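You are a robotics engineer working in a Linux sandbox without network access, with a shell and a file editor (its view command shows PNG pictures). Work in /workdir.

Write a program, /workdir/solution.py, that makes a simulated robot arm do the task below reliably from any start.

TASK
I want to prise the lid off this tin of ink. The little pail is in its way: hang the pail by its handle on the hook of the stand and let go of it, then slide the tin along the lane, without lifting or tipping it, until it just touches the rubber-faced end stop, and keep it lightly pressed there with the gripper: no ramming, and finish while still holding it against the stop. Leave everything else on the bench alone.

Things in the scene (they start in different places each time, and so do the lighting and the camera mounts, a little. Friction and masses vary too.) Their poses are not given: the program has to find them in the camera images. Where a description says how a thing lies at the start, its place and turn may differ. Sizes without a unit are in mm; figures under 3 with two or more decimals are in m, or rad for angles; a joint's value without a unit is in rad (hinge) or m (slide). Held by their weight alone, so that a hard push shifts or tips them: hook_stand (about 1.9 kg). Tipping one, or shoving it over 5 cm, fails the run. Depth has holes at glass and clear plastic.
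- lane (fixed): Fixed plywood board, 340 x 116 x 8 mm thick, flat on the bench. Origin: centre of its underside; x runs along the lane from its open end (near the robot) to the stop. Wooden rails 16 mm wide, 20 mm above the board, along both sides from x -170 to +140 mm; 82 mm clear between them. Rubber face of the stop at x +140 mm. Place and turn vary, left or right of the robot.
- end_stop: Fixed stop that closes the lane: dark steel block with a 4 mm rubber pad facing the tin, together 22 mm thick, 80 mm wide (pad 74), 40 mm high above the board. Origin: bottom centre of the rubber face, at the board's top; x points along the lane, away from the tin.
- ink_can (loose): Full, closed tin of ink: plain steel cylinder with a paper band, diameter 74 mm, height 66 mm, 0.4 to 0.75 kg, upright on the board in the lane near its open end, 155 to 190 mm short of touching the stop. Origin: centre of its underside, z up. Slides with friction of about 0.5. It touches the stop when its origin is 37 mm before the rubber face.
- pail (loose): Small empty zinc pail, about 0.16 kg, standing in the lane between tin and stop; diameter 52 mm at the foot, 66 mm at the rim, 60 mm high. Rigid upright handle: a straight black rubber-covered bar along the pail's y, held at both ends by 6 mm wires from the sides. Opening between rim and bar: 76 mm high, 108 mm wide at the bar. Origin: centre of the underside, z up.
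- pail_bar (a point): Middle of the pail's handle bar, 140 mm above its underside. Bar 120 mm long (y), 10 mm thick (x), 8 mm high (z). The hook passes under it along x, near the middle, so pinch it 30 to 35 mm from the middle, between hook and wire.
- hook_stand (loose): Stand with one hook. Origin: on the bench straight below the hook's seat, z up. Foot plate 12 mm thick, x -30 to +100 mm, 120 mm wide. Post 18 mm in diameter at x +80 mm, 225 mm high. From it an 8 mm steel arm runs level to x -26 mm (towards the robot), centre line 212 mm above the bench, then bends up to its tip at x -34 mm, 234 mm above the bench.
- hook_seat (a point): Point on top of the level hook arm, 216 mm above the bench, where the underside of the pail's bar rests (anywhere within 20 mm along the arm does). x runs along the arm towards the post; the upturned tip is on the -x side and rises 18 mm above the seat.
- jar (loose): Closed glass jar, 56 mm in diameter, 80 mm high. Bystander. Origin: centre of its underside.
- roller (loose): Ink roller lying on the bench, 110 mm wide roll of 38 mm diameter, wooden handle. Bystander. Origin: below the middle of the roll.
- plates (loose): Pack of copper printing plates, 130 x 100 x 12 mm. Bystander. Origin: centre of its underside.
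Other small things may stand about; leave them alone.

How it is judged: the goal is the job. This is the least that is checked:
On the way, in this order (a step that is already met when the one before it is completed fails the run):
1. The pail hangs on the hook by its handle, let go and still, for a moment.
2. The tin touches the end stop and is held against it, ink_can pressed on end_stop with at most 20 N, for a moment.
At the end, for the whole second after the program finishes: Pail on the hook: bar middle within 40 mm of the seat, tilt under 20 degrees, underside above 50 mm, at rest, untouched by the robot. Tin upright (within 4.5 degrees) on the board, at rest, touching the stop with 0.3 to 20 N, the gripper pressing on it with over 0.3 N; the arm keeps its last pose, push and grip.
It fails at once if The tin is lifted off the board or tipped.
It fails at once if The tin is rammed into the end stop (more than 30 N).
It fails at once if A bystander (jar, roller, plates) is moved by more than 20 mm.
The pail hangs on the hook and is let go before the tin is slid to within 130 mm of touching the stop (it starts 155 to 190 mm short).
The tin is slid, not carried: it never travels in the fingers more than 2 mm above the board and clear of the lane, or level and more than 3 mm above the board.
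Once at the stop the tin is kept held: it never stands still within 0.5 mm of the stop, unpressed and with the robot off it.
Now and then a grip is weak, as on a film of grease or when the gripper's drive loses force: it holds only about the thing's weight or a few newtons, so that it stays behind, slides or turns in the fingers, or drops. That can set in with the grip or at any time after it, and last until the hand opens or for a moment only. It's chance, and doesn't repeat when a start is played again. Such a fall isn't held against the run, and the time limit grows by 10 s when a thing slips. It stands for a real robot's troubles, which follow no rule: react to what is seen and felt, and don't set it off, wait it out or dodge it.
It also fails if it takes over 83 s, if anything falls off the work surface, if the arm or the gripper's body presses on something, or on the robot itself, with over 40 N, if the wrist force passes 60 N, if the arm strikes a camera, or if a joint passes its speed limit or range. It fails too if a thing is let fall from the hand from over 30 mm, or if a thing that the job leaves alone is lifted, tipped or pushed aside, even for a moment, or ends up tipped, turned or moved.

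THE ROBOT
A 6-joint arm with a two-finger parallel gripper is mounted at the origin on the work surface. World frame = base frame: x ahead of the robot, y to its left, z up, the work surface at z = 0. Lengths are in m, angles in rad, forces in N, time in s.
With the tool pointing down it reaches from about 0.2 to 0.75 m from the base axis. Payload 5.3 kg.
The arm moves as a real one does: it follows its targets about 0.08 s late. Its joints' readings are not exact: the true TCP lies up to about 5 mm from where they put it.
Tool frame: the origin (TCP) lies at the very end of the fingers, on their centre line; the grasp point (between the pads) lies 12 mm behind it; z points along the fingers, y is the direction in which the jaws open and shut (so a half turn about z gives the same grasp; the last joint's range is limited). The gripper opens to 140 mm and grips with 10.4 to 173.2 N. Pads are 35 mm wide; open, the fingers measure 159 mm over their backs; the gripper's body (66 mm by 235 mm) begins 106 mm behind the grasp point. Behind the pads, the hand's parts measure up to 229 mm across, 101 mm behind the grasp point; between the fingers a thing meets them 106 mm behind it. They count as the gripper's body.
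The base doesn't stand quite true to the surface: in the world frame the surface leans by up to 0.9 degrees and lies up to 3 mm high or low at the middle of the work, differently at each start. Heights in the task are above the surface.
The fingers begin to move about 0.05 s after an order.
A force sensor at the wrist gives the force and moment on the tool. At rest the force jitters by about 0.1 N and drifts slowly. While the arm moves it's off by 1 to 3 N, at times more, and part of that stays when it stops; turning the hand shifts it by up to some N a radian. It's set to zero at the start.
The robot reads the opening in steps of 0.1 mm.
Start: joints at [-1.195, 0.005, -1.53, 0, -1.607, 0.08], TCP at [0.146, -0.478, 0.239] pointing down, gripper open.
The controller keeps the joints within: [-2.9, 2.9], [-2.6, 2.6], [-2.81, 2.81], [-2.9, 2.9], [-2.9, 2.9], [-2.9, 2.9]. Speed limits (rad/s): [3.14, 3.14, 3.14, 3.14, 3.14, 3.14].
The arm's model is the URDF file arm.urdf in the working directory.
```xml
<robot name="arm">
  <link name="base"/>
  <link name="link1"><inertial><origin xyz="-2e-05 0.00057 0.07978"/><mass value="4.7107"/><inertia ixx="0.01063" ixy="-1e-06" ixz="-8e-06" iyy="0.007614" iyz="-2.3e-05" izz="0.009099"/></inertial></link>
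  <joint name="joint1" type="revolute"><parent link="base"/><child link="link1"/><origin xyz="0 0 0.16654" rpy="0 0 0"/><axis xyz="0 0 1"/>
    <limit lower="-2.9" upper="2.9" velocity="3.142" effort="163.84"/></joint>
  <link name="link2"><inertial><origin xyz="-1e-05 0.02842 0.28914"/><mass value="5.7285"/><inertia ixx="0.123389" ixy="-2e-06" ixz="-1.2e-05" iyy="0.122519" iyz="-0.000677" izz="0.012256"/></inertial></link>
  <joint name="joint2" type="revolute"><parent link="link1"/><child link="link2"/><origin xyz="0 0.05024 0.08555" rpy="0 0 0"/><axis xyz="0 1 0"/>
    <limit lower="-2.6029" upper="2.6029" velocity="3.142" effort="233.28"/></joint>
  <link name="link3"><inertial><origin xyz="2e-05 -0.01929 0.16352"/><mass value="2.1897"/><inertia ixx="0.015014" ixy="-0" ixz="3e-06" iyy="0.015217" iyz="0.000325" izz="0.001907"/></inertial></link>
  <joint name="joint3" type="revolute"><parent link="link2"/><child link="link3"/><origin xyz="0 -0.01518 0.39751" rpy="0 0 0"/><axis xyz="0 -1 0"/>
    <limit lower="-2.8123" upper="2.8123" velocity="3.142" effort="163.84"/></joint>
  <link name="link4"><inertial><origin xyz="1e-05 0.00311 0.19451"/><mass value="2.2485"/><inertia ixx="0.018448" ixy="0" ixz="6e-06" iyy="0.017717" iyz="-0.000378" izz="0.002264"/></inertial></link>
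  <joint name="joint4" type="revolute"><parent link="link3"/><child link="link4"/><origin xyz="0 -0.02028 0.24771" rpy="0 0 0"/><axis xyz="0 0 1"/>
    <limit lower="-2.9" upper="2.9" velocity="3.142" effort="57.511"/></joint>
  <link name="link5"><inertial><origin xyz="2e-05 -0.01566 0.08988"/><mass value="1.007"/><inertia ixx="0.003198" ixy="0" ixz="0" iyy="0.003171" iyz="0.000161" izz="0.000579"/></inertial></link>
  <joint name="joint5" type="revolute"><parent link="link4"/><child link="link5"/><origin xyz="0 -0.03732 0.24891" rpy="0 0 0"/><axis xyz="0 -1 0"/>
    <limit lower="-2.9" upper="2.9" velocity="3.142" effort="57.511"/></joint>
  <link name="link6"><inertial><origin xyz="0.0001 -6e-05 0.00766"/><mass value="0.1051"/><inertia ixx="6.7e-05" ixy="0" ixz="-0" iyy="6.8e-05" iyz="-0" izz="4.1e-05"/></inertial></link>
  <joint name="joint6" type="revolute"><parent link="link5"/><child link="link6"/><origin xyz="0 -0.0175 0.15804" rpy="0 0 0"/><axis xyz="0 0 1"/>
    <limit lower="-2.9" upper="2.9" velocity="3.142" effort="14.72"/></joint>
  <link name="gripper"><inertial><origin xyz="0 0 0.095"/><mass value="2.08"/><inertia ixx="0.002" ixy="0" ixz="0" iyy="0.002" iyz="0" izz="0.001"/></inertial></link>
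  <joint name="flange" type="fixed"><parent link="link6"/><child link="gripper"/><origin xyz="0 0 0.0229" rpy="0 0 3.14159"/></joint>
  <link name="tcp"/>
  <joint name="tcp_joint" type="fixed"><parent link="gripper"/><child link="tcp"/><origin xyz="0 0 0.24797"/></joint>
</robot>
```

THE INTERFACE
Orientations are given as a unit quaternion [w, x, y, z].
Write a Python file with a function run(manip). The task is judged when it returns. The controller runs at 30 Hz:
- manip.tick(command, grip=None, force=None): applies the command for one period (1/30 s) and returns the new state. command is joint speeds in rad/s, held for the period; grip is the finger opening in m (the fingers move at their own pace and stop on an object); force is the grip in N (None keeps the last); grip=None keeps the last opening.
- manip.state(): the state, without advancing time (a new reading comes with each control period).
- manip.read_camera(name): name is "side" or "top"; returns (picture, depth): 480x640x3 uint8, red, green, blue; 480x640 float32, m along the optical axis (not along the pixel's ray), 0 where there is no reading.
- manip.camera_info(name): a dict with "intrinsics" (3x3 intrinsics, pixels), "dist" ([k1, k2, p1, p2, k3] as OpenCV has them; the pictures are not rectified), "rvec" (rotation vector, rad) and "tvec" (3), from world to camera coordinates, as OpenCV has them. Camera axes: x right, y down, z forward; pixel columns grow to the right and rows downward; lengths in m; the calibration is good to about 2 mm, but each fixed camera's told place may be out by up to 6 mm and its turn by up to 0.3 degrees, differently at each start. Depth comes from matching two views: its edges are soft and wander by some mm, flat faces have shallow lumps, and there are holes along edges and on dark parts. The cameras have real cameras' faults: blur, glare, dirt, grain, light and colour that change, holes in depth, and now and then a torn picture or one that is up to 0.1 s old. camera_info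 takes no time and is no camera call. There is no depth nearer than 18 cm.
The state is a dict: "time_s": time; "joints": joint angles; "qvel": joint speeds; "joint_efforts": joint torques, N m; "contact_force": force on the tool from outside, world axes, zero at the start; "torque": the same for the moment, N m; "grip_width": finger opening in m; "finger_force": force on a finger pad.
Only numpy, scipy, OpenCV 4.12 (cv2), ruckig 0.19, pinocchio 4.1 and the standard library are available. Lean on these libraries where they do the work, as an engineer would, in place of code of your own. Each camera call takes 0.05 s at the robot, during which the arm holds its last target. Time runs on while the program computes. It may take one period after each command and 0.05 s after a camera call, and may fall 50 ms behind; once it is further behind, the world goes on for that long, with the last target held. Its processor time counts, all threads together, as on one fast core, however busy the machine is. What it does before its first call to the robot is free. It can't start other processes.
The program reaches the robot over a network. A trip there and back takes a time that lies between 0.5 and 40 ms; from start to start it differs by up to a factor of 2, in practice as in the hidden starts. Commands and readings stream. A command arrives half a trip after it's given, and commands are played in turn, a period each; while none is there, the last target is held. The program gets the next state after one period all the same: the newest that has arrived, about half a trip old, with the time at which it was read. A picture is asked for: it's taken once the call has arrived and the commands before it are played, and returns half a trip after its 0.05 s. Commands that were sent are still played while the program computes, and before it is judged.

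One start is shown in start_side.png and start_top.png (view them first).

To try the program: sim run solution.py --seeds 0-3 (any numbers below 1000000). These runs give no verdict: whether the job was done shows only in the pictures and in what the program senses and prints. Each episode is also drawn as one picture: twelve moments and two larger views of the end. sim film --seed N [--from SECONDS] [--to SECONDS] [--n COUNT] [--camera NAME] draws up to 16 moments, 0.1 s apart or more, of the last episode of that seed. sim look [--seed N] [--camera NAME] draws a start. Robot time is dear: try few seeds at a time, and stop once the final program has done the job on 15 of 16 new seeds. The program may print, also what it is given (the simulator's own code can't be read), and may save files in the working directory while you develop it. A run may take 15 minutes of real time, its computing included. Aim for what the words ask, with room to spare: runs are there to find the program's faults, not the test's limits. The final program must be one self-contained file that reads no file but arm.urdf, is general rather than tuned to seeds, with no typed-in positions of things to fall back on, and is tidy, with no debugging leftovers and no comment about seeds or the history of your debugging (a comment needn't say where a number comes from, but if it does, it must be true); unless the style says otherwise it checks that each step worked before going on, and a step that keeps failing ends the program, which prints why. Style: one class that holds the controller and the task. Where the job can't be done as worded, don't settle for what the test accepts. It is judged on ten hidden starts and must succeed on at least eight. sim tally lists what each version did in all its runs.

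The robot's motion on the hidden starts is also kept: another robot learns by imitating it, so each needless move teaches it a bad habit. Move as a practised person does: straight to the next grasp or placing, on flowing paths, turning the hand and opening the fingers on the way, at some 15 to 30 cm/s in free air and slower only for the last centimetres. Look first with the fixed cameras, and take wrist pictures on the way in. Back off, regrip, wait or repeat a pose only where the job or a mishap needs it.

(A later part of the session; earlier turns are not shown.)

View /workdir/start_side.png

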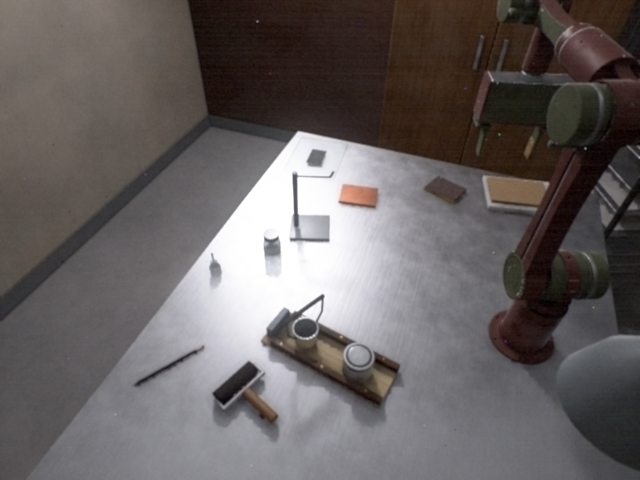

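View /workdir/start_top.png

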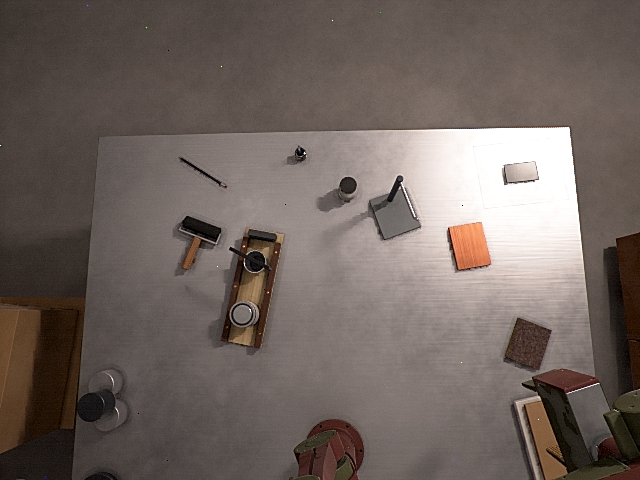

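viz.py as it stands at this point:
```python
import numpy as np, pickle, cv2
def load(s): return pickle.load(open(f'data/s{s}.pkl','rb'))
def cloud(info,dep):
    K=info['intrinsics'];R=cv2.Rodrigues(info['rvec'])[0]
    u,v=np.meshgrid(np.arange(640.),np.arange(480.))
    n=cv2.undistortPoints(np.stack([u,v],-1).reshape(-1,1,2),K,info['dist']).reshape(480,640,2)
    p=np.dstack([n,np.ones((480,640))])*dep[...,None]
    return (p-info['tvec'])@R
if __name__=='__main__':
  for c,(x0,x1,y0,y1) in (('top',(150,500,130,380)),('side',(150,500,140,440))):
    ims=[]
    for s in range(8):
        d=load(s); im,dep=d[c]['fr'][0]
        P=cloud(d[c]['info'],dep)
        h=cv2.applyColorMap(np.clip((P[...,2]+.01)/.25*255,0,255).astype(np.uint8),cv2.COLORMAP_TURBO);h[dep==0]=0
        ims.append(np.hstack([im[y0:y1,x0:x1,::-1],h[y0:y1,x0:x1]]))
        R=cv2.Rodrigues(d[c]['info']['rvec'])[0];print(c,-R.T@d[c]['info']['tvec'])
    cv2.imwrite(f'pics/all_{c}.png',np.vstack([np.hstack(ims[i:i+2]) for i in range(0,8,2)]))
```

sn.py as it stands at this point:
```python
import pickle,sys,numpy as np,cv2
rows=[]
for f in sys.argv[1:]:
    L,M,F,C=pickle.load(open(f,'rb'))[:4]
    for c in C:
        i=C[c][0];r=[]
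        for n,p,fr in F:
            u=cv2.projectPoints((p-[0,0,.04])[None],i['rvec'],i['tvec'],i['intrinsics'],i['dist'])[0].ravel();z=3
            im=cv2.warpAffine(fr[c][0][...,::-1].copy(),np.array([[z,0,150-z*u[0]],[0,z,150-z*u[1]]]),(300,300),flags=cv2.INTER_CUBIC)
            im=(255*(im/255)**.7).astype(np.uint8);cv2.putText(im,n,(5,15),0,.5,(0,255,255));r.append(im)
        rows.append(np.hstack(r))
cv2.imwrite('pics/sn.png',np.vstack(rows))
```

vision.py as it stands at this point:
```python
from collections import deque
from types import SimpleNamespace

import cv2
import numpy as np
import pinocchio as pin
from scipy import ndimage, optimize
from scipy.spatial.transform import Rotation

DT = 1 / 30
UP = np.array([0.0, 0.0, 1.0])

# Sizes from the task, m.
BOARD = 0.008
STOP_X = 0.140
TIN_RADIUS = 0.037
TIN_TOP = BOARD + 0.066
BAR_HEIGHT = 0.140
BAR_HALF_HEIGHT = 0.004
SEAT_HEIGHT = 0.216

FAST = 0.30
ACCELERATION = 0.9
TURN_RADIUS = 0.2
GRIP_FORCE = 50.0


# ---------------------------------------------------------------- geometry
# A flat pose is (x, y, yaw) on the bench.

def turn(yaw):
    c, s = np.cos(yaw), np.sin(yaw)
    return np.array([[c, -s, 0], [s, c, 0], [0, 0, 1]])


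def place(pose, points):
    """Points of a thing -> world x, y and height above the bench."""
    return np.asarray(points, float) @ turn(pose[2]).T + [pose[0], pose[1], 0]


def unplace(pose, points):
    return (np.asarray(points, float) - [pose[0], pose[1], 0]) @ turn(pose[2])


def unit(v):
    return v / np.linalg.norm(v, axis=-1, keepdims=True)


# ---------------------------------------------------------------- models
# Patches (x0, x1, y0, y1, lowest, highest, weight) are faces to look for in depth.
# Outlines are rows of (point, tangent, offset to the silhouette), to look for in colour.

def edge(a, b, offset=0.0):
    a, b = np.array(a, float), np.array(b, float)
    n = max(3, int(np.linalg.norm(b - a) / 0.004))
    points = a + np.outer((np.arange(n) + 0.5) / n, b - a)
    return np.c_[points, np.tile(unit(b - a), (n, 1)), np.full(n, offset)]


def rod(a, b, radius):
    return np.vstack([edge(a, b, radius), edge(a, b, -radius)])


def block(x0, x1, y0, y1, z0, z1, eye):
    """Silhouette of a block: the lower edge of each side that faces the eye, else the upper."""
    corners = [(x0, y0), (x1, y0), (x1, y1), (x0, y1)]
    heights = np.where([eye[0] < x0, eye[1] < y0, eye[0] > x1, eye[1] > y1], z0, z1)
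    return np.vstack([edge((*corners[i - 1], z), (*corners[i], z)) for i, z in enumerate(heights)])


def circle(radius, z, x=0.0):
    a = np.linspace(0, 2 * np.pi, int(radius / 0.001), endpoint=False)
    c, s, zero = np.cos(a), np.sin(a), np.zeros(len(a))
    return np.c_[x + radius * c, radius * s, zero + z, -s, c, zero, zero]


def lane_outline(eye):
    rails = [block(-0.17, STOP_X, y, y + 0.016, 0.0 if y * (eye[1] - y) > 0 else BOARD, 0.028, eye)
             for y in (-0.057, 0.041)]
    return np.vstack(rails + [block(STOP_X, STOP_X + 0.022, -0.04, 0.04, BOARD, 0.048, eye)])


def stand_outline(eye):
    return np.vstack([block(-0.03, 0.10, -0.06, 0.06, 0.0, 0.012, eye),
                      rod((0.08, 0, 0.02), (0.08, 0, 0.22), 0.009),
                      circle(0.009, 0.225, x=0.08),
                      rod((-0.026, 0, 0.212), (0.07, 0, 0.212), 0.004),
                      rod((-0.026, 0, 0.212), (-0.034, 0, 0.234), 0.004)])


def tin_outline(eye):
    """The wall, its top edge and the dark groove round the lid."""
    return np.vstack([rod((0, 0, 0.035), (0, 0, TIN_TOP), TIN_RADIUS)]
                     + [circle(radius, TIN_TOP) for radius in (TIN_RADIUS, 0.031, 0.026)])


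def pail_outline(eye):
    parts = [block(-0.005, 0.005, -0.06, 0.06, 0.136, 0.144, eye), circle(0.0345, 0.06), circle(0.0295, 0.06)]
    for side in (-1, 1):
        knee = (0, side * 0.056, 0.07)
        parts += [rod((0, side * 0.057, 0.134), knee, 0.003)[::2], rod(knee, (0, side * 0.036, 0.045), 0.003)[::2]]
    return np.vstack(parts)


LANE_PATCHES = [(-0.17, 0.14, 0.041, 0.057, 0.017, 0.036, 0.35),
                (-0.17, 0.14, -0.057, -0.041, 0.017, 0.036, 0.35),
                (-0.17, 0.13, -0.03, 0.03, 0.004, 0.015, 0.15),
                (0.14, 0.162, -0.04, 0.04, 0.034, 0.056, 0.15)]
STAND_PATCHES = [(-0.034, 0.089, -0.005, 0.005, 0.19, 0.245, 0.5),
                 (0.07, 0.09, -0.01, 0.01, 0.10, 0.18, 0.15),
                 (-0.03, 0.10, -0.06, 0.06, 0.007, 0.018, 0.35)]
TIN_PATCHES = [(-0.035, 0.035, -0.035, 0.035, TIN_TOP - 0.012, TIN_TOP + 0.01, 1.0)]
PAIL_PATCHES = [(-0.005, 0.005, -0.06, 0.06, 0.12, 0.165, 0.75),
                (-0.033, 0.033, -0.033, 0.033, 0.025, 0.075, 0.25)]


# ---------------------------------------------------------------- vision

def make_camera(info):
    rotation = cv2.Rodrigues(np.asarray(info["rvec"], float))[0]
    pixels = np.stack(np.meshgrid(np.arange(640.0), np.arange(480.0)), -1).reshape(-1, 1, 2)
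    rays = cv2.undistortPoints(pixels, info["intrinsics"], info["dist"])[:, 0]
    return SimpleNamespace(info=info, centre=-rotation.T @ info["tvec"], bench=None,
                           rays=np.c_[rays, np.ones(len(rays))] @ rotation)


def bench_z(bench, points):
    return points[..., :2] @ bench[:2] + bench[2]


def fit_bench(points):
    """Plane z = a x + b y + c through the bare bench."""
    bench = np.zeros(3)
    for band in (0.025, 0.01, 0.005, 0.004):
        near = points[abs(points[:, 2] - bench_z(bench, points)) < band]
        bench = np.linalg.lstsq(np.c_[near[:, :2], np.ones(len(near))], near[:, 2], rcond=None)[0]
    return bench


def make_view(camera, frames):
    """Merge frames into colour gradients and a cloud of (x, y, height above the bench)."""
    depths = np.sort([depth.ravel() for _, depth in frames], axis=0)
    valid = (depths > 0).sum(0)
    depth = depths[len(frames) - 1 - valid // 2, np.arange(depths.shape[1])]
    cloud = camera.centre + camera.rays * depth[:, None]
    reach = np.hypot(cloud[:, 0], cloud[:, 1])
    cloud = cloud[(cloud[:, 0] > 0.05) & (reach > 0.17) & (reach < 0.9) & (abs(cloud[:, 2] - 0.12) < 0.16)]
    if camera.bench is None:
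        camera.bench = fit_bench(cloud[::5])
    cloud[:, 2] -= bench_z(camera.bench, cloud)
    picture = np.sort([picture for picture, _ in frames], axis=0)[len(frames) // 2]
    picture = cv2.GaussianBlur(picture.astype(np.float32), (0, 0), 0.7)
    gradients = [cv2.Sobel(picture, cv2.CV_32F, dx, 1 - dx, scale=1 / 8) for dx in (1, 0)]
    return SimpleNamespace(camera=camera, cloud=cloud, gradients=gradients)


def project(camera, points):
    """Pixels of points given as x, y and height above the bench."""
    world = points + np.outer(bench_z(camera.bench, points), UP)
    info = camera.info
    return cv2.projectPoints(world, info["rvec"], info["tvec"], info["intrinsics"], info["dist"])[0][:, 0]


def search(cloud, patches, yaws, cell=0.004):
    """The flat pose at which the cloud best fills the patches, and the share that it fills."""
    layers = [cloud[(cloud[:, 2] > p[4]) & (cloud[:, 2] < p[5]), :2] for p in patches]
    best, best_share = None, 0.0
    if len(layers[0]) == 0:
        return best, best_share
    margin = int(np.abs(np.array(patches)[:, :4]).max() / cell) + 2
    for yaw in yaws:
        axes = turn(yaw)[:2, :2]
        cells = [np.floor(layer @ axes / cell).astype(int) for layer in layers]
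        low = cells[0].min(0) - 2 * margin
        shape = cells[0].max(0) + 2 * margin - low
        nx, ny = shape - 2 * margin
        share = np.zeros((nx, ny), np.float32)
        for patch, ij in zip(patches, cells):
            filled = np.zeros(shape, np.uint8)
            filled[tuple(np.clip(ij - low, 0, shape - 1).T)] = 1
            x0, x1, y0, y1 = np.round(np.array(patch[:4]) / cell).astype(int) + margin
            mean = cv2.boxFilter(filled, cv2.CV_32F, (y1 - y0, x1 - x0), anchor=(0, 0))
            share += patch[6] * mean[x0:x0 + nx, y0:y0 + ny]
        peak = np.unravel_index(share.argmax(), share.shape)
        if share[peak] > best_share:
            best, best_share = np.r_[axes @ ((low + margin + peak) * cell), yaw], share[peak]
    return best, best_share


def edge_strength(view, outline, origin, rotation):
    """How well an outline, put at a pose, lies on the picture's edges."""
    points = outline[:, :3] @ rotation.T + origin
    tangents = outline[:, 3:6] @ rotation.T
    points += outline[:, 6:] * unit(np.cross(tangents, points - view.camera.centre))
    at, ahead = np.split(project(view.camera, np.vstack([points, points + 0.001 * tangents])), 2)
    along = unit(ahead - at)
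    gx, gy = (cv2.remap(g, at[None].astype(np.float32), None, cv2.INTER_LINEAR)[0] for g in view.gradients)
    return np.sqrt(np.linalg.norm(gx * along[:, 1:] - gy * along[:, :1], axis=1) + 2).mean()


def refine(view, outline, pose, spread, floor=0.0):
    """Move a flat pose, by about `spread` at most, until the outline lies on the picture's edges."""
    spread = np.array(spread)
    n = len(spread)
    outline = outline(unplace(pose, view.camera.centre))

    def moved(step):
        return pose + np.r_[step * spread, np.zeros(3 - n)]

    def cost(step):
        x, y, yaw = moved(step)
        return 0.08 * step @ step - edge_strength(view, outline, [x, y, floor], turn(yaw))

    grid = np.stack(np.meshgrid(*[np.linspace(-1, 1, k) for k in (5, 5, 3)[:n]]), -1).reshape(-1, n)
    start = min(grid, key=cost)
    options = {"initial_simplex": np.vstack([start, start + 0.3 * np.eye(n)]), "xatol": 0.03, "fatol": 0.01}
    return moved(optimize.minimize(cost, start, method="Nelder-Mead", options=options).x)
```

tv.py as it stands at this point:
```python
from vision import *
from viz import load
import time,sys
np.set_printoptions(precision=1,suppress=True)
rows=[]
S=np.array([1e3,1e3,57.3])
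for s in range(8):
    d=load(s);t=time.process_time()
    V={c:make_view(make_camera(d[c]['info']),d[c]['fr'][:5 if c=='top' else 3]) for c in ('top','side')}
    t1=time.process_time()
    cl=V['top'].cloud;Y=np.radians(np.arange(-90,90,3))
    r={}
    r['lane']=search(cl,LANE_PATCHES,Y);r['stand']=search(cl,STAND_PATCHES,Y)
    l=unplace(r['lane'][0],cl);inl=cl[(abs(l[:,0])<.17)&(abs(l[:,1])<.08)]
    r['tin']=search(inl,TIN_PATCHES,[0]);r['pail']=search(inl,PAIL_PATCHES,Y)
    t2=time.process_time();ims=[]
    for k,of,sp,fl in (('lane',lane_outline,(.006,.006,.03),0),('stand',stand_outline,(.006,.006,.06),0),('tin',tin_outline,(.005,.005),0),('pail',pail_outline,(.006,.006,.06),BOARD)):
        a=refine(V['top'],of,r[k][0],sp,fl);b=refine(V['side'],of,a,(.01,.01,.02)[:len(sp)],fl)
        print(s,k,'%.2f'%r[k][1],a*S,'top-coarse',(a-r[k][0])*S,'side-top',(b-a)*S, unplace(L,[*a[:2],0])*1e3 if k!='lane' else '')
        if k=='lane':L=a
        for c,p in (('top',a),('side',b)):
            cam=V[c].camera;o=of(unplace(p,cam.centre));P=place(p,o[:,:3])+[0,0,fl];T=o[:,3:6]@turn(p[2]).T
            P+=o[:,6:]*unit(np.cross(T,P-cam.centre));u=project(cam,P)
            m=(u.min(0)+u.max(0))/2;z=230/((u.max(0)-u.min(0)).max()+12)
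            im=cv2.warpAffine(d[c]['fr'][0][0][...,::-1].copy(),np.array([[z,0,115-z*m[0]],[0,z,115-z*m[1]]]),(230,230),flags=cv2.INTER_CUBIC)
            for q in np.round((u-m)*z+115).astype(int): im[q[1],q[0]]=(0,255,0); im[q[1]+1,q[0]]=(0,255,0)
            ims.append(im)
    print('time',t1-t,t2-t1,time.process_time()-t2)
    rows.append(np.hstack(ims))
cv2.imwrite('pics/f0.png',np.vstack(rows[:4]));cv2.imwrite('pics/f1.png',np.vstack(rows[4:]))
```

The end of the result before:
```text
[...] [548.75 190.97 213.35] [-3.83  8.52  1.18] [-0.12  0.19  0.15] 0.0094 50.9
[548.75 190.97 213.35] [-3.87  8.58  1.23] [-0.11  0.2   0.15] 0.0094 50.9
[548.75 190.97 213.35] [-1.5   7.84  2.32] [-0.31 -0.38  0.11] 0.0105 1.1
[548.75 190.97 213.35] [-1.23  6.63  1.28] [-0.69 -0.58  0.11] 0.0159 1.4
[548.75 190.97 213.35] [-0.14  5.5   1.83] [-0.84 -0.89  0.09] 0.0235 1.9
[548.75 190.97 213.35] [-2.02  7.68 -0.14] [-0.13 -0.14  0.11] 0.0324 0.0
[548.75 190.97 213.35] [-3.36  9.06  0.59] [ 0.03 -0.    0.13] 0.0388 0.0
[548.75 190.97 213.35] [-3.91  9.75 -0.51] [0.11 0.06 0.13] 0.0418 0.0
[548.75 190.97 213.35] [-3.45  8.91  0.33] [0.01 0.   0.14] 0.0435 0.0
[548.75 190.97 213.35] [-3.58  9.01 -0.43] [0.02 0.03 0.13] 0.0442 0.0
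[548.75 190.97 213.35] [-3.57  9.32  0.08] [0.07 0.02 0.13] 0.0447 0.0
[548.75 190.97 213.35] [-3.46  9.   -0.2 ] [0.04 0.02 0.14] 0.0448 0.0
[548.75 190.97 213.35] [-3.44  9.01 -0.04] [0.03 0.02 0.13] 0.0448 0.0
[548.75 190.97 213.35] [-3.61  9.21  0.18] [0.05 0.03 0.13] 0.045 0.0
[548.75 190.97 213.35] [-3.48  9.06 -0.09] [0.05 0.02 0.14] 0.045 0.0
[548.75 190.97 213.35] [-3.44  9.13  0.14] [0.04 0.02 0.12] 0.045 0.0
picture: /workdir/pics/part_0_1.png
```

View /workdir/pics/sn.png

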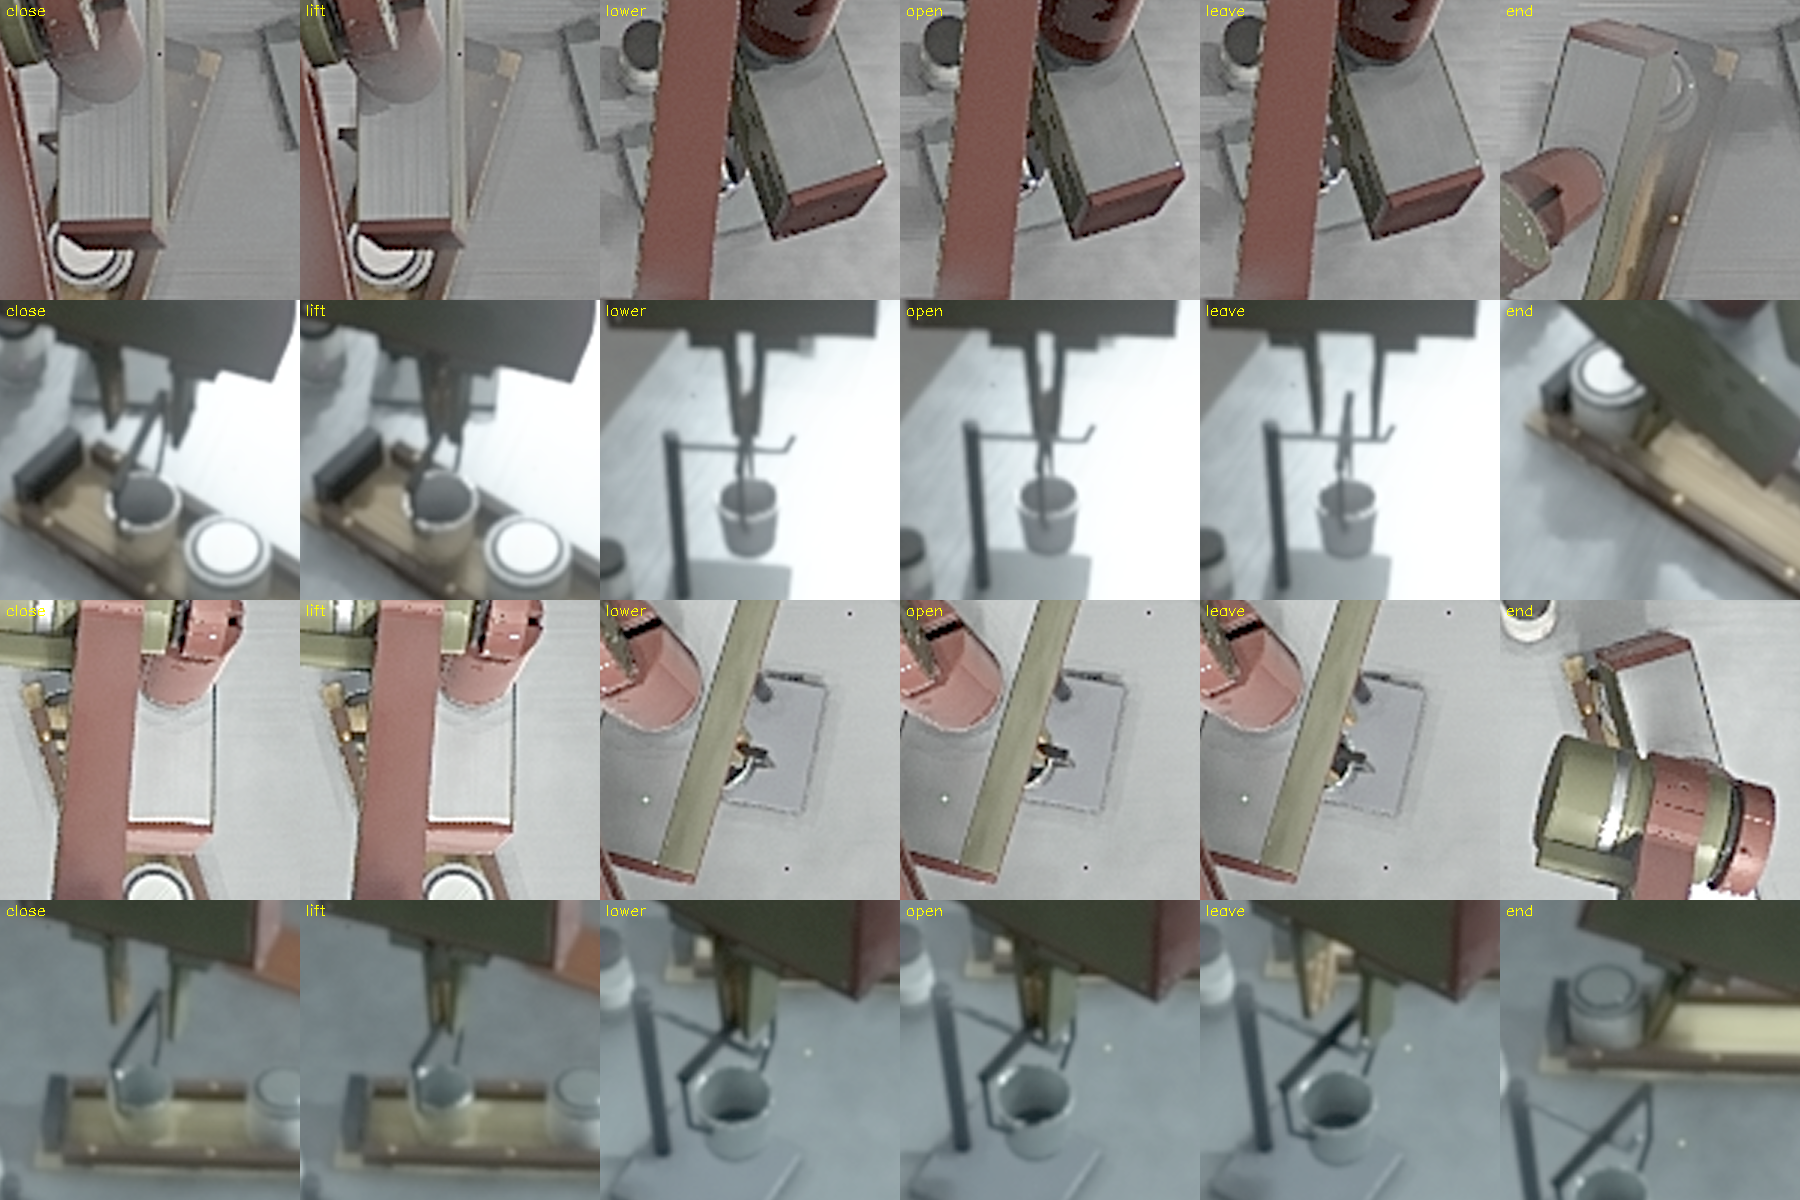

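```bash
cd /workdir; cat > ov.py <<'E'
import pickle,sys
exec(open('vision.py').read()+open('ctl.py').read())
m=pin.buildModelFromUrdf('arm.urdf');dd=m.createData()
def fk(q):
    pin.framesForwardKinematics(m,dd,q);T=dd.oMf[m.getFrameId('tcp')];return T.translation.copy(),T.rotation.copy()
def box(x,y0,y1,z0,z1):
    c=[(-x,y0),(x,y0),(x,y1),(-x,y1)]
    return np.vstack([edge((*c[i-1],z),(*c[i],z)) for i in range(4) for z in (z0,z1)]+[edge((*k,z0),(*k,z1)) for k in c])[:,:3]
rows=[]
for f in sys.argv[1:]:
    L,M,F,C,lane,stand=pickle.load(open(f,'rb'));M=dict(M);r=[]
    for n,p,fr in F:
      if n in('lift','lower'):
        for c in C:
            cam=make_camera(C[c][0]);cam.bench=np.zeros(3)
            p,R=fk(L[M[n]]['joints'])
            G=np.vstack([box(.033,-.1175,.1175,-.118,-.228),box(.0175,-.0145,.0145,0,-.03)])@R.T+p
            g=project(cam,G);u=project(cam,(p+[0,0,.05])[None])[0];z=2.6 if c=='top' else 2.2
            cl=(cam.centre+cam.rays*fr[c][1].reshape(-1,1)-p)@R
            k=cl[(abs(cl[:,1])<.1)&(abs(cl[:,2]+.17)<.035)&(abs(cl[:,0])<.055)]
            k2=cl[(abs(cl[:,1])<.1)&(abs(cl[:,1])>.05)&(abs(cl[:,2]+.23)<.025)&(abs(cl[:,0])<.02)]
            print(f,n,c,len(k),np.percentile(k[:,0],[25,50,75]) if len(k) else '',len(k2),np.median(k2[:,2]) if len(k2) else '',R[:,0])
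            cam.bench=C[c][1];s=project(cam,place(stand,stand_outline(unplace(stand,cam.centre))[:,:3]))
            im=cv2.warpAffine(fr[c][0][...,::-1].copy(),np.array([[z,0,225-z*u[0]],[0,z,280-z*u[1]]]),(450,560),flags=cv2.INTER_CUBIC)
            im=(255*(im/255)**.7).astype(np.uint8)
            for pts,col in((g,(0,255,0)),(s,(0,0,255))):
                for q in (pts-u)*z+[225,280]:cv2.circle(im,(int(q[0]),int(q[1])),1,col,-1)
            r.append(im)
    rows.append(np.hstack(r))
cv2.imwrite('pics/sn.png',np.vstack(rows))
E
python3 ov.py data/r0.00913.pkl data/r0.01386.pkl
```

View /workdir/pics/sn.png

View /workdir/pics/film_10_1.png

```text
data/r0.00913.pkl lift top 142 [-0.02990143 -0.02865565 -0.02728675] 624 -0.24759420330247436 [-2.61069356e-02  9.99659080e-01  3.90559519e-04]
data/r0.00913.pkl lift side 1852 [0.03454129 0.03581683 0.037173  ] 429 -0.24213741659882698 [-2.61069356e-02  9.99659080e-01  3.90559519e-04]
data/r0.00913.pkl lower top 210 [0.03314397 0.03466566 0.03583083] 511 -0.2478202405560872 [-0.29912714  0.95421271  0.00102999]
data/r0.00913.pkl lower side 1699 [0.03368764 0.03562431 0.03740045] 296 -0.2410617324429897 [-0.29912714  0.95421271  0.00102999]
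data/r0.01386.pkl lift top 3 [-0.02602848 -0.02537809 -0.02495573] 407 -0.24809519473679162 [5.86682040e-02 9.98277533e-01 9.23461607e-05]
data/r0.01386.pkl lift side 1348 [0.03401969 0.03559761 0.03720798] 303 -0.2467392149778174 [5.86682040e-02 9.98277533e-01 9.23461607e-05]
data/r0.01386.pkl lower top 537 [-0.02597982 -0.02494655 -0.02407945] 1018 -0.24943331010442937 [2.78793330e-01 9.60350704e-01 8.97240747e-04]
data/r0.01386.pkl lower side 1599 [0.03470725 0.03573464 0.03694128] 652 -0.24611252367103362 [2.78793330e-01 9.60350704e-01 8.97240747e-04]
```

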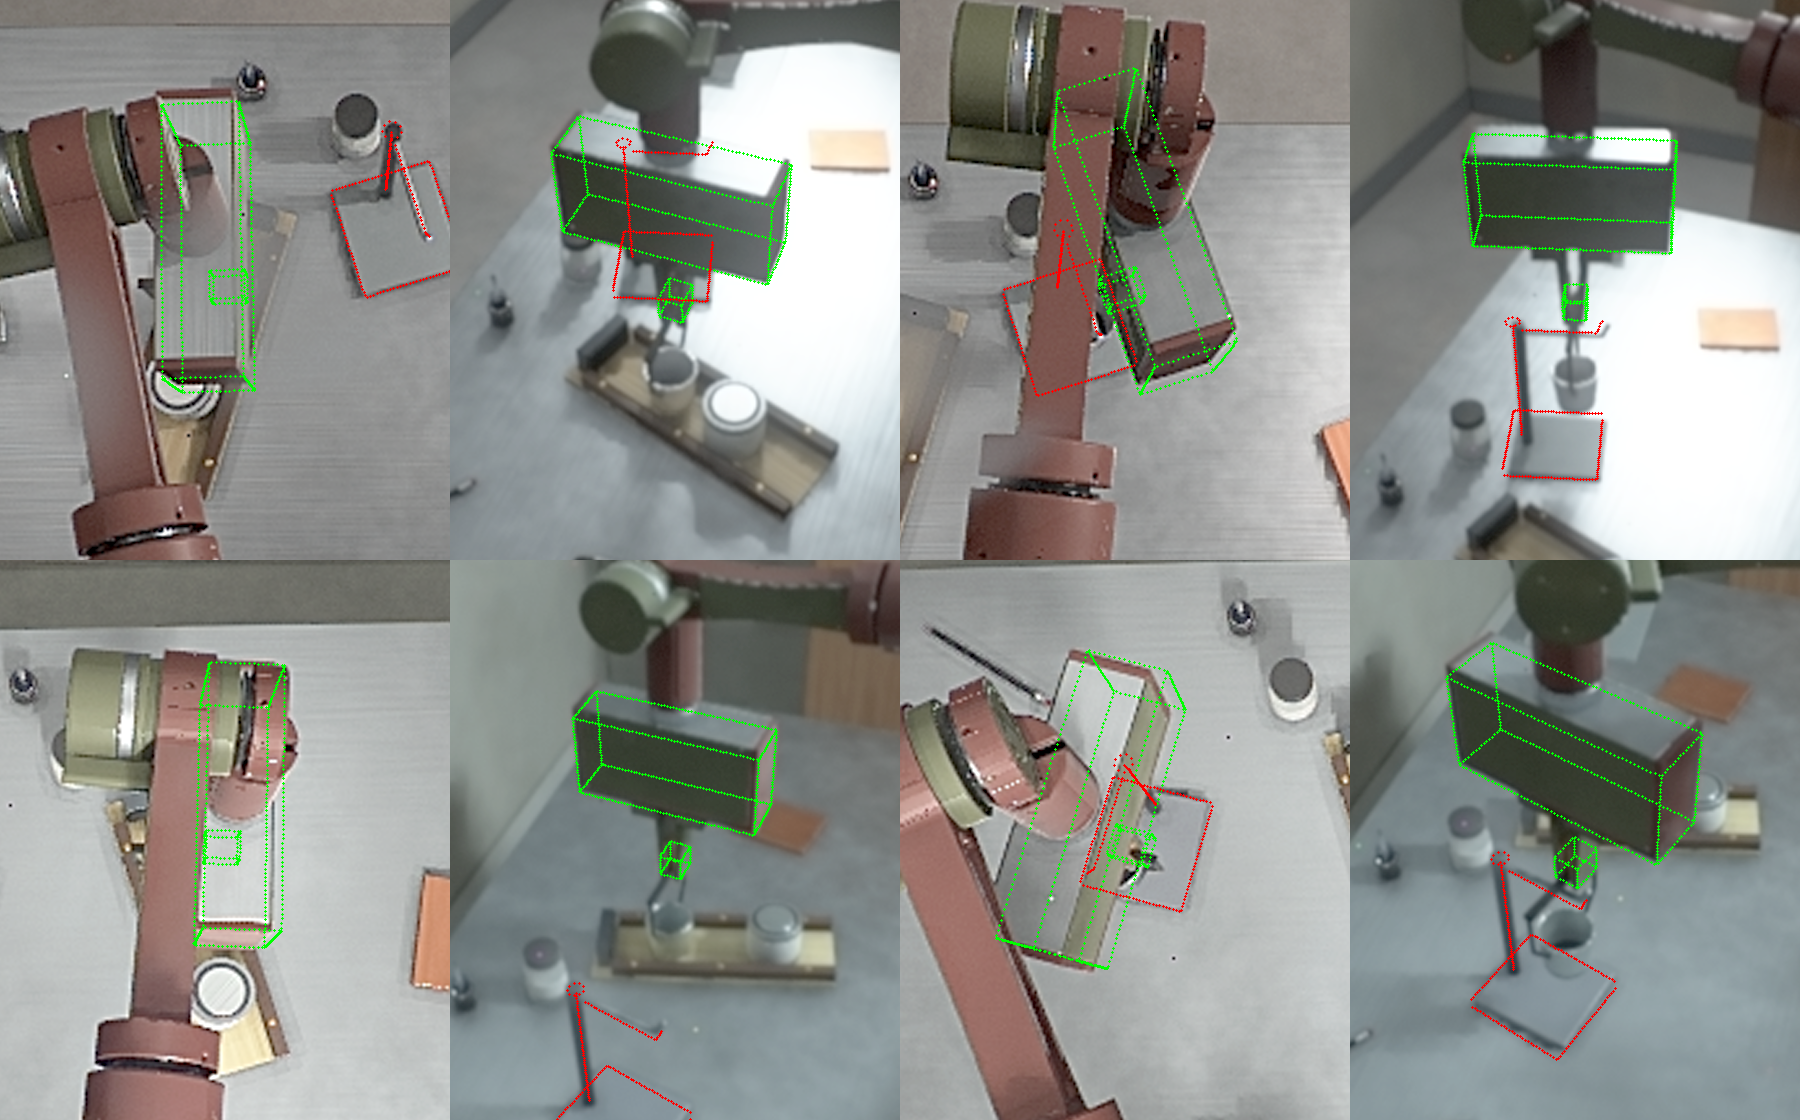

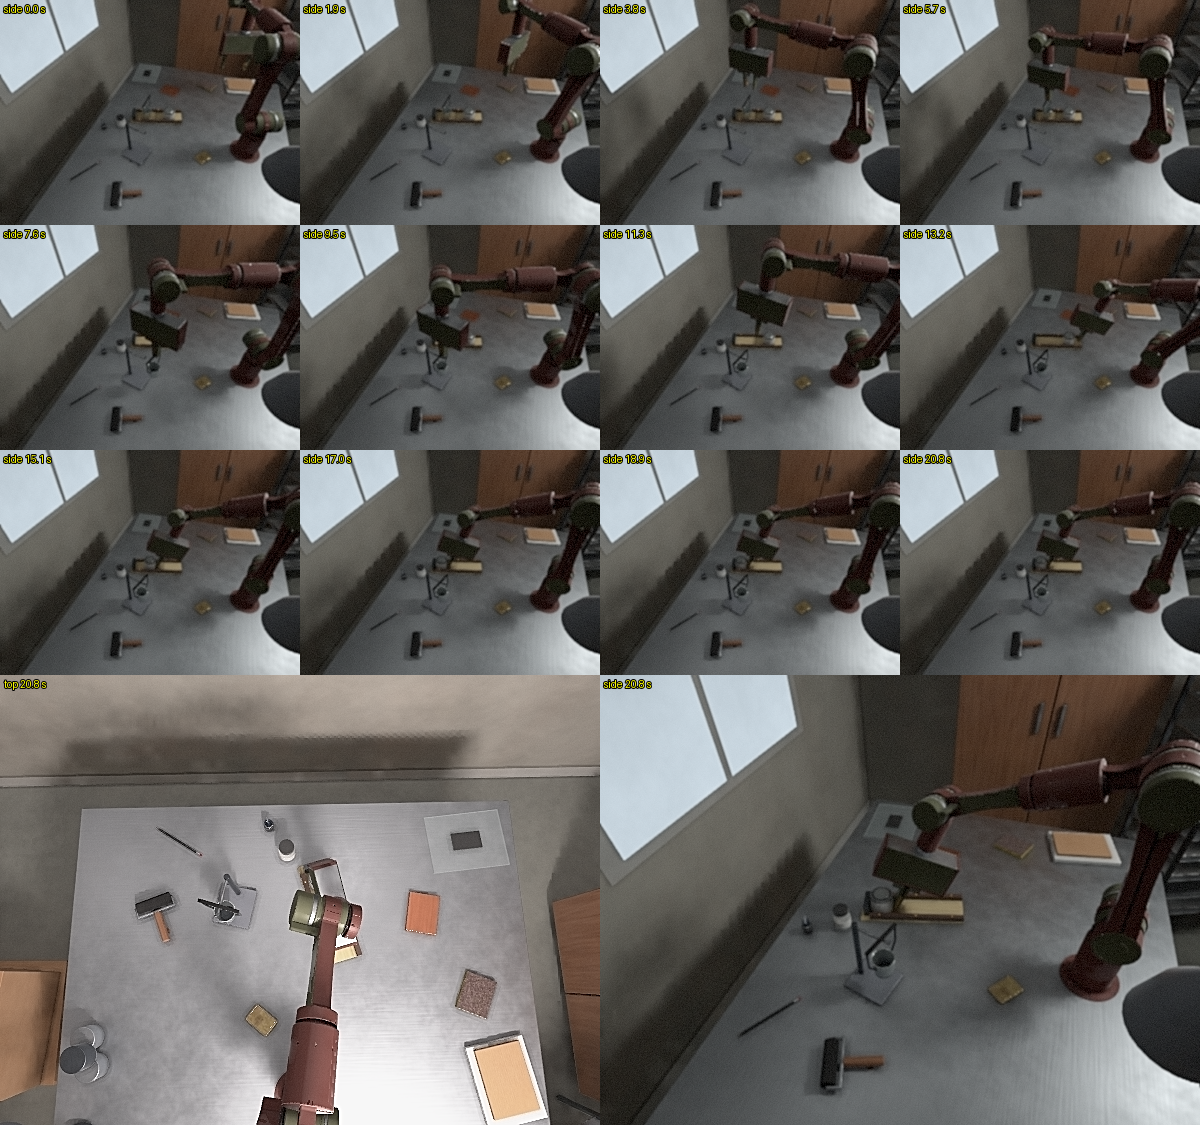

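```bash
cd /workdir; cat > he.py <<'E'
exec(open('ov.py').read().split('rows=[]')[0])
from viz import load
np.set_printoptions(precision=1,suppress=True)
for s in range(8):
    d=load(s);p,R=fk(d['state']['joints'])
    for c in ('top','side'):
        cam=make_camera(d[c]['info'])
        cl=np.vstack([(cam.centre+cam.rays*f[1].reshape(-1,1)-p)@R for f in d[c]['fr']])-[0,0,-.183]
        eye=(cam.centre-p)@R;half=np.array([.033,.1175,.065]);o=[];n=[]
        for a in range(3):
            lim=half-.018;lim[a]=.018;q=cl.copy();q[:,a]-=np.sign(eye[a])*half[a]
            k=q[(abs(q)<lim).all(1),a];n.append(len(k)//5);o.append(np.median(k) if len(k) else np.nan)
        print(s,c,np.array(o)*1e3,n)
print(R*10)
E
python3 he.py
```

```text
0 top [ 3.5 -2.4 -4.3] [1179, 183, 747]
0 side [-3.2 -4.6 -5.9] [1019, 95, 100]
1 top [ 0.5 -6.2  0.7] [1227, 222, 667]
1 side [ 1.2 -2.4  4.5] [1385, 132, 301]
2 top [ 0.2 -9.3 -5.4] [1202, 181, 625]
2 side [ -3.9 -14.3   4. ] [1204, 110, 194]
3 top [-8.5 -3.3  0.8] [1390, 196, 510]
3 side [-1.2 -1.1 -0.4] [1525, 139, 254]
4 top [-1.3  1.3  5.1] [1057, 202, 640]
4 side [ 2.6 -7.1  5.2] [1184, 123, 264]
5 top [-1.9 -0.3  2.7] [1414, 211, 545]
5 side [-2.7 -7.3  0.6] [1285, 108, 232]
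6 top [ 2.5 -0.1 -1.2] [1325, 235, 661]
6 side [-5.8 -7.2 -2.7] [1257, 87, 204]
7 top [ 1.8 -1.3  0. ] [1377, 216, 757]
7 side [-2.1 -8.6 -2.5] [1270, 129, 264]
[[  2.9  -9.6  -0. ]
 [ -9.6  -2.9   0. ]
 [ -0.   -0.  -10. ]]
```

```bash
cd /workdir; python3 - <<'E'
s=open('vision.py').read()
a=s.index('def edge_strength')
s=s[:a]+'''def edge_strength(view, outline, pose, floor, shifts):
    """How well an outline lies on the picture's edges, for each small shift of its flat pose."""
    points = place(pose, outline[:, :3]) + floor * UP
    tangents = outline[:, 3:6] @ turn(pose[2]).T
    points += outline[:, 6:] * unit(np.cross(tangents, points - view.camera.centre))
    nudged = np.vstack([points + 0.001 * d for d in (0, tangents, *np.eye(3)[:2])])
    at, ahead, at_x, at_y = np.split(project(view.camera, nudged).astype(np.float32), 4)
    pixels = at + np.tensordot(np.float32(shifts / 0.001), [at_x - at, at_y - at], 1)
    gx, gy = (cv2.remap(g, pixels, None, cv2.INTER_LINEAR) for g in view.gradients)
    along = unit(ahead - at)
    across = gx * along[:, 1:] - gy * along[:, :1]
    return np.sqrt(np.sqrt(np.einsum("ijk,ijk->ij", across, across)) + 2).mean(1)


def refine(views, outline, pose, yaw_range=0.0, floor=0.0):
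    """Fit an outline near a pose that was found in the first view's depth.

    The cameras' places are less sure than their turns, so all views share one yaw but each has
    its own shift. Returns a flat pose for each view.
    """
    def grid(reach, n):
        return np.stack(np.meshgrid(*[np.linspace(-reach, reach, n)] * 2), -1).reshape(-1, 2)

    outlines = [outline(unplace(pose, view.camera.centre)) for view in views]
    middle = outlines[0][:, :3].mean(0)
    best, best_total = None, -np.inf
    for yaw in pose[2] + np.linspace(-yaw_range, yaw_range, 2 * round(yaw_range / 0.015) + 1):
        start = np.r_[(place(pose, middle) - turn(yaw) @ middle)[:2], yaw]
        poses, total = [], 0.0
        for view, rows, reach in zip(views, outlines, (0.01, 0.018)):
            shift = np.zeros(2)
            for steps in (grid(reach, 11), grid(reach / 7, 5)):
                shifts = shift + steps
                scores = edge_strength(view, rows, start, floor, shifts) - 0.1 * ((shifts / reach) ** 2).sum(1)
                shift = shifts[scores.argmax()]
            poses.append(start + np.r_[shift, 0])
            total += scores.max()
        if total > best_total:
            best, best_total = poses, total
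    return best


def hand_offset(camera, frames, position, rotation):
    """Where a camera sees the gripper's body, less where the joints put it."""
    middle = position - BODY_BEHIND_TCP * rotation[:, 2]
    eye = (camera.centre - middle) @ rotation
    rays = camera.rays @ rotation
    points = np.vstack([eye + rays * depth.reshape(-1, 1) for _, depth in frames])
    points = points[abs(points[:, 2]) < BODY_HALF[2] + 0.02]
    offset = np.zeros(3)
    for axis, normal in enumerate(np.eye(3)):
        off_face = points - normal * np.sign(eye) * BODY_HALF
        on_face = off_face[(abs(off_face) < np.where(normal, 0.02, BODY_HALF - 0.018)).all(1), axis]
        if len(on_face) > 50:
            offset[axis] = np.median(on_face)
    return rotation @ offset
'''
s=s.replace("SEAT_HEIGHT = 0.216\n","SEAT_HEIGHT = 0.216\nBODY_HALF = np.array([0.033, 0.1175, 0.065])\nBODY_BEHIND_TCP = 0.183\n")
open('vision.py','w').write(s)
t=open('tv.py').read()
t=t.replace("a=refine(V['top'],of,r[k][0],sp,fl);b=refine(V['side'],of,a,(.01,.01,.02)[:len(sp)],fl)","a,b=refine(list(V.values()),of,r[k][0],{'lane':.045,'stand':.135,'tin':0,'pail':.105}[k],fl)")
open('tv.py','w').write(t)
E
OMP_NUM_THREADS=1 OPENBLAS_NUM_THREADS=1 python3 tv.py
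```

View /workdir/pics/f1.png

```text
0 lane 0.83 [ 464.6 -175.     2.1] top-coarse [-1.3  0.8 -0.9] side-top [-2.3  6.5  0. ] 
0 stand 0.70 [587.9 238.1 -14.6] top-coarse [-4.8 -6.7  3.4] side-top [ 0.4 11.2  0. ] [138.7 408.2   0. ]
0 tin 0.76 [ 382. -180.    0.] top-coarse [2. 0. 0.] side-top [-2.  15.7  0. ] [-82.7  -1.9   0. ]
0 pail 0.76 [ 518.5 -171.4   -8.6] top-coarse [-2.   4.  -2.6] side-top [-1.6 10.4  0. ] [54.1  1.7  0. ]
time 0.20876538 0.11742545599999998 0.17163456499999996
1 lane 0.79 [568.  148.3 -16.3] top-coarse [-1.3  1.1  1.7] side-top [-9.5 -1.3  0. ] 
1 stand 0.66 [666.3 -85.8  17.1] top-coarse [10.5  4.  -0.9] side-top [-12.    1.6   0. ] [ 160.  -197.2    0. ]
1 tin 0.79 [513.3 163.3   0. ] top-coarse [ 1.3 -0.7  0. ] side-top [-8.5 -0.6  0. ] [-56.7  -1.    0. ]
1 pail 0.81 [602.7 136.    2.6] top-coarse [-5.3 -4.   2.6] side-top [-7.8  0.4  0. ] [36.8 -2.1  0. ]
time 0.20790387899999996 0.1252200080000001 0.18678571200000005
2 lane 0.79 [546.4 240.4 -14.1] top-coarse [2.  1.2 0.9] side-top [1.6 4.6 0. ] 
2 stand 0.56 [ 570.6 -255.6  -27.9] top-coarse [ 3.6 -2.7 -0.9] side-top [ 0.3 14.1  0. ] [ 144.6 -475.1    0. ]
2 tin 0.75 [482.7 253.3   0. ] top-coarse [2.7 1.3 0. ] side-top [2.2 6.9 0. ] [-64.9  -3.1   0. ]
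2 pail 0.72 [602.1 222.3   9.4] top-coarse [-4.  -4.7 -2.6] side-top [2.7 6.  0. ] [58.4 -4.   0. ]
time 0.17637356800000004 0.11421197400000005 0.17840421899999992
3 lane 0.79 [565.3 -92.4  15.9] top-coarse [-2.  -0.1  0.9] side-top [ 2.  -9.5  0. ] 
3 stand 0.66 [557.3 224.6 -12.4] top-coarse [-0.5 -2.8  2.6] side-top [ 1.3 -9.1  0. ] [ 79.  307.1   0. ]
3 tin 0.74 [ 484.7 -114.     0. ] top-coarse [0.7 2.  0. ] side-top [-0.7  2.9  0. ] [-83.4   1.3   0. ]
3 pail 0.72 [627.3 -77.7  -3. ] top-coarse [-1.3  3.3  0. ] side-top [  2.6 -10.5   0. ] [63.7 -2.8  0. ]
time 0.17508380700000004 0.11840087599999993 0.17756391800000015
4 lane 0.79 [510.8 306.5 -14.1] top-coarse [-0.7  4.6  0.9] side-top [ 0.7 -1.1  0. ] 
4 stand 0.69 [ 596.3 -211.1  -15.4] top-coarse [ 3.4  0.8 -3.4] side-top [ 0.9 10.5  0. ] [ 209.3 -481.1    0. ]
4 tin 0.74 [444.7 322.7   0. ] top-coarse [ 4.7 -1.3  0. ] side-top [1.2 0.  0. ] [-68.1  -0.4   0. ]
4 pail 0.73 [572.5 290.6   9. ] top-coarse [-4.  -7.3  0. ] side-top [1.7 1.1 0. ] [63.7 -0.4  0. ]
time 0.16849620399999976 0.12083168700000035 0.18321587999999966
5 lane 0.77 [ 488.9 -130.9   -7.7] top-coarse [ 0.   0.9 -1.7] side-top [1.3 4.2 0. ] 
5 stand 0.64 [479.8 257.8  -9.4] top-coarse [ 3.6 -0.8  2.6] side-top [-0.4 -6.2  0. ] [-61.3 384.    0. ]
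5 tin 0.68 [ 434.7 -124.     0. ] top-coarse [6.7 4.  0. ] side-top [ 0.5 -0.4  0. ] [-54.6  -0.4   0. ]
5 pail 0.77 [ 557.5 -138.7  -12. ] top-coarse [-2.7  1.3  6. ] side-top [1.4 4.9 0. ] [69.   1.5  0. ]
time 0.16999378499999995 0.12020358700000022 0.1816600799999999
6 lane 0.80 [487.5 258.8  -3.9] top-coarse [-2.7  0.1 -0.9] side-top [0.1 7.2 0. ] 
6 stand 0.57 [ 452.7 -157.4    0.9] top-coarse [ 4.7 -1.4  0.9] side-top [-1.1 12.8  0. ] [  -6.7 -417.6    0. ]
6 tin 0.78 [406.  261.3   0. ] top-coarse [2.  1.3 0. ] side-top [5.2 2.3 0. ] [-81.5  -3.    0. ]
6 pail 0.84 [557.4 254.3 -26.1] top-coarse [-2.7 -8.   0.9] side-top [1.4 6.7 0. ] [70.1  0.2  0. ]
time 0.1675337149999998 0.11127592199999992 0.17350792700000017
7 lane 0.81 [484.8 -96.7  -9. ] top-coarse [2. 0. 0.] side-top [ 1.6 10.8  0. ] 
7 stand 0.78 [635.9 240.5  17.2] top-coarse [ 1.1 -4.8  5.2] side-top [ 0.  11.5  0. ] [ 96.5 356.7   0. ]
7 tin 0.70 [414.7 -86.    0. ] top-coarse [-1.3  2.   0. ] side-top [ 2.6 14.7  0. ] [-70.9  -0.4   0. ]
7 pail 0.83 [ 532.8 -107.1   16.3] top-coarse [-2.7  0.7 -1.7] side-top [ 2.7 16.   0. ] [49.  -2.7  0. ]
time 0.16931609400000003 0.12027595700000004 0.1728012459999997
```

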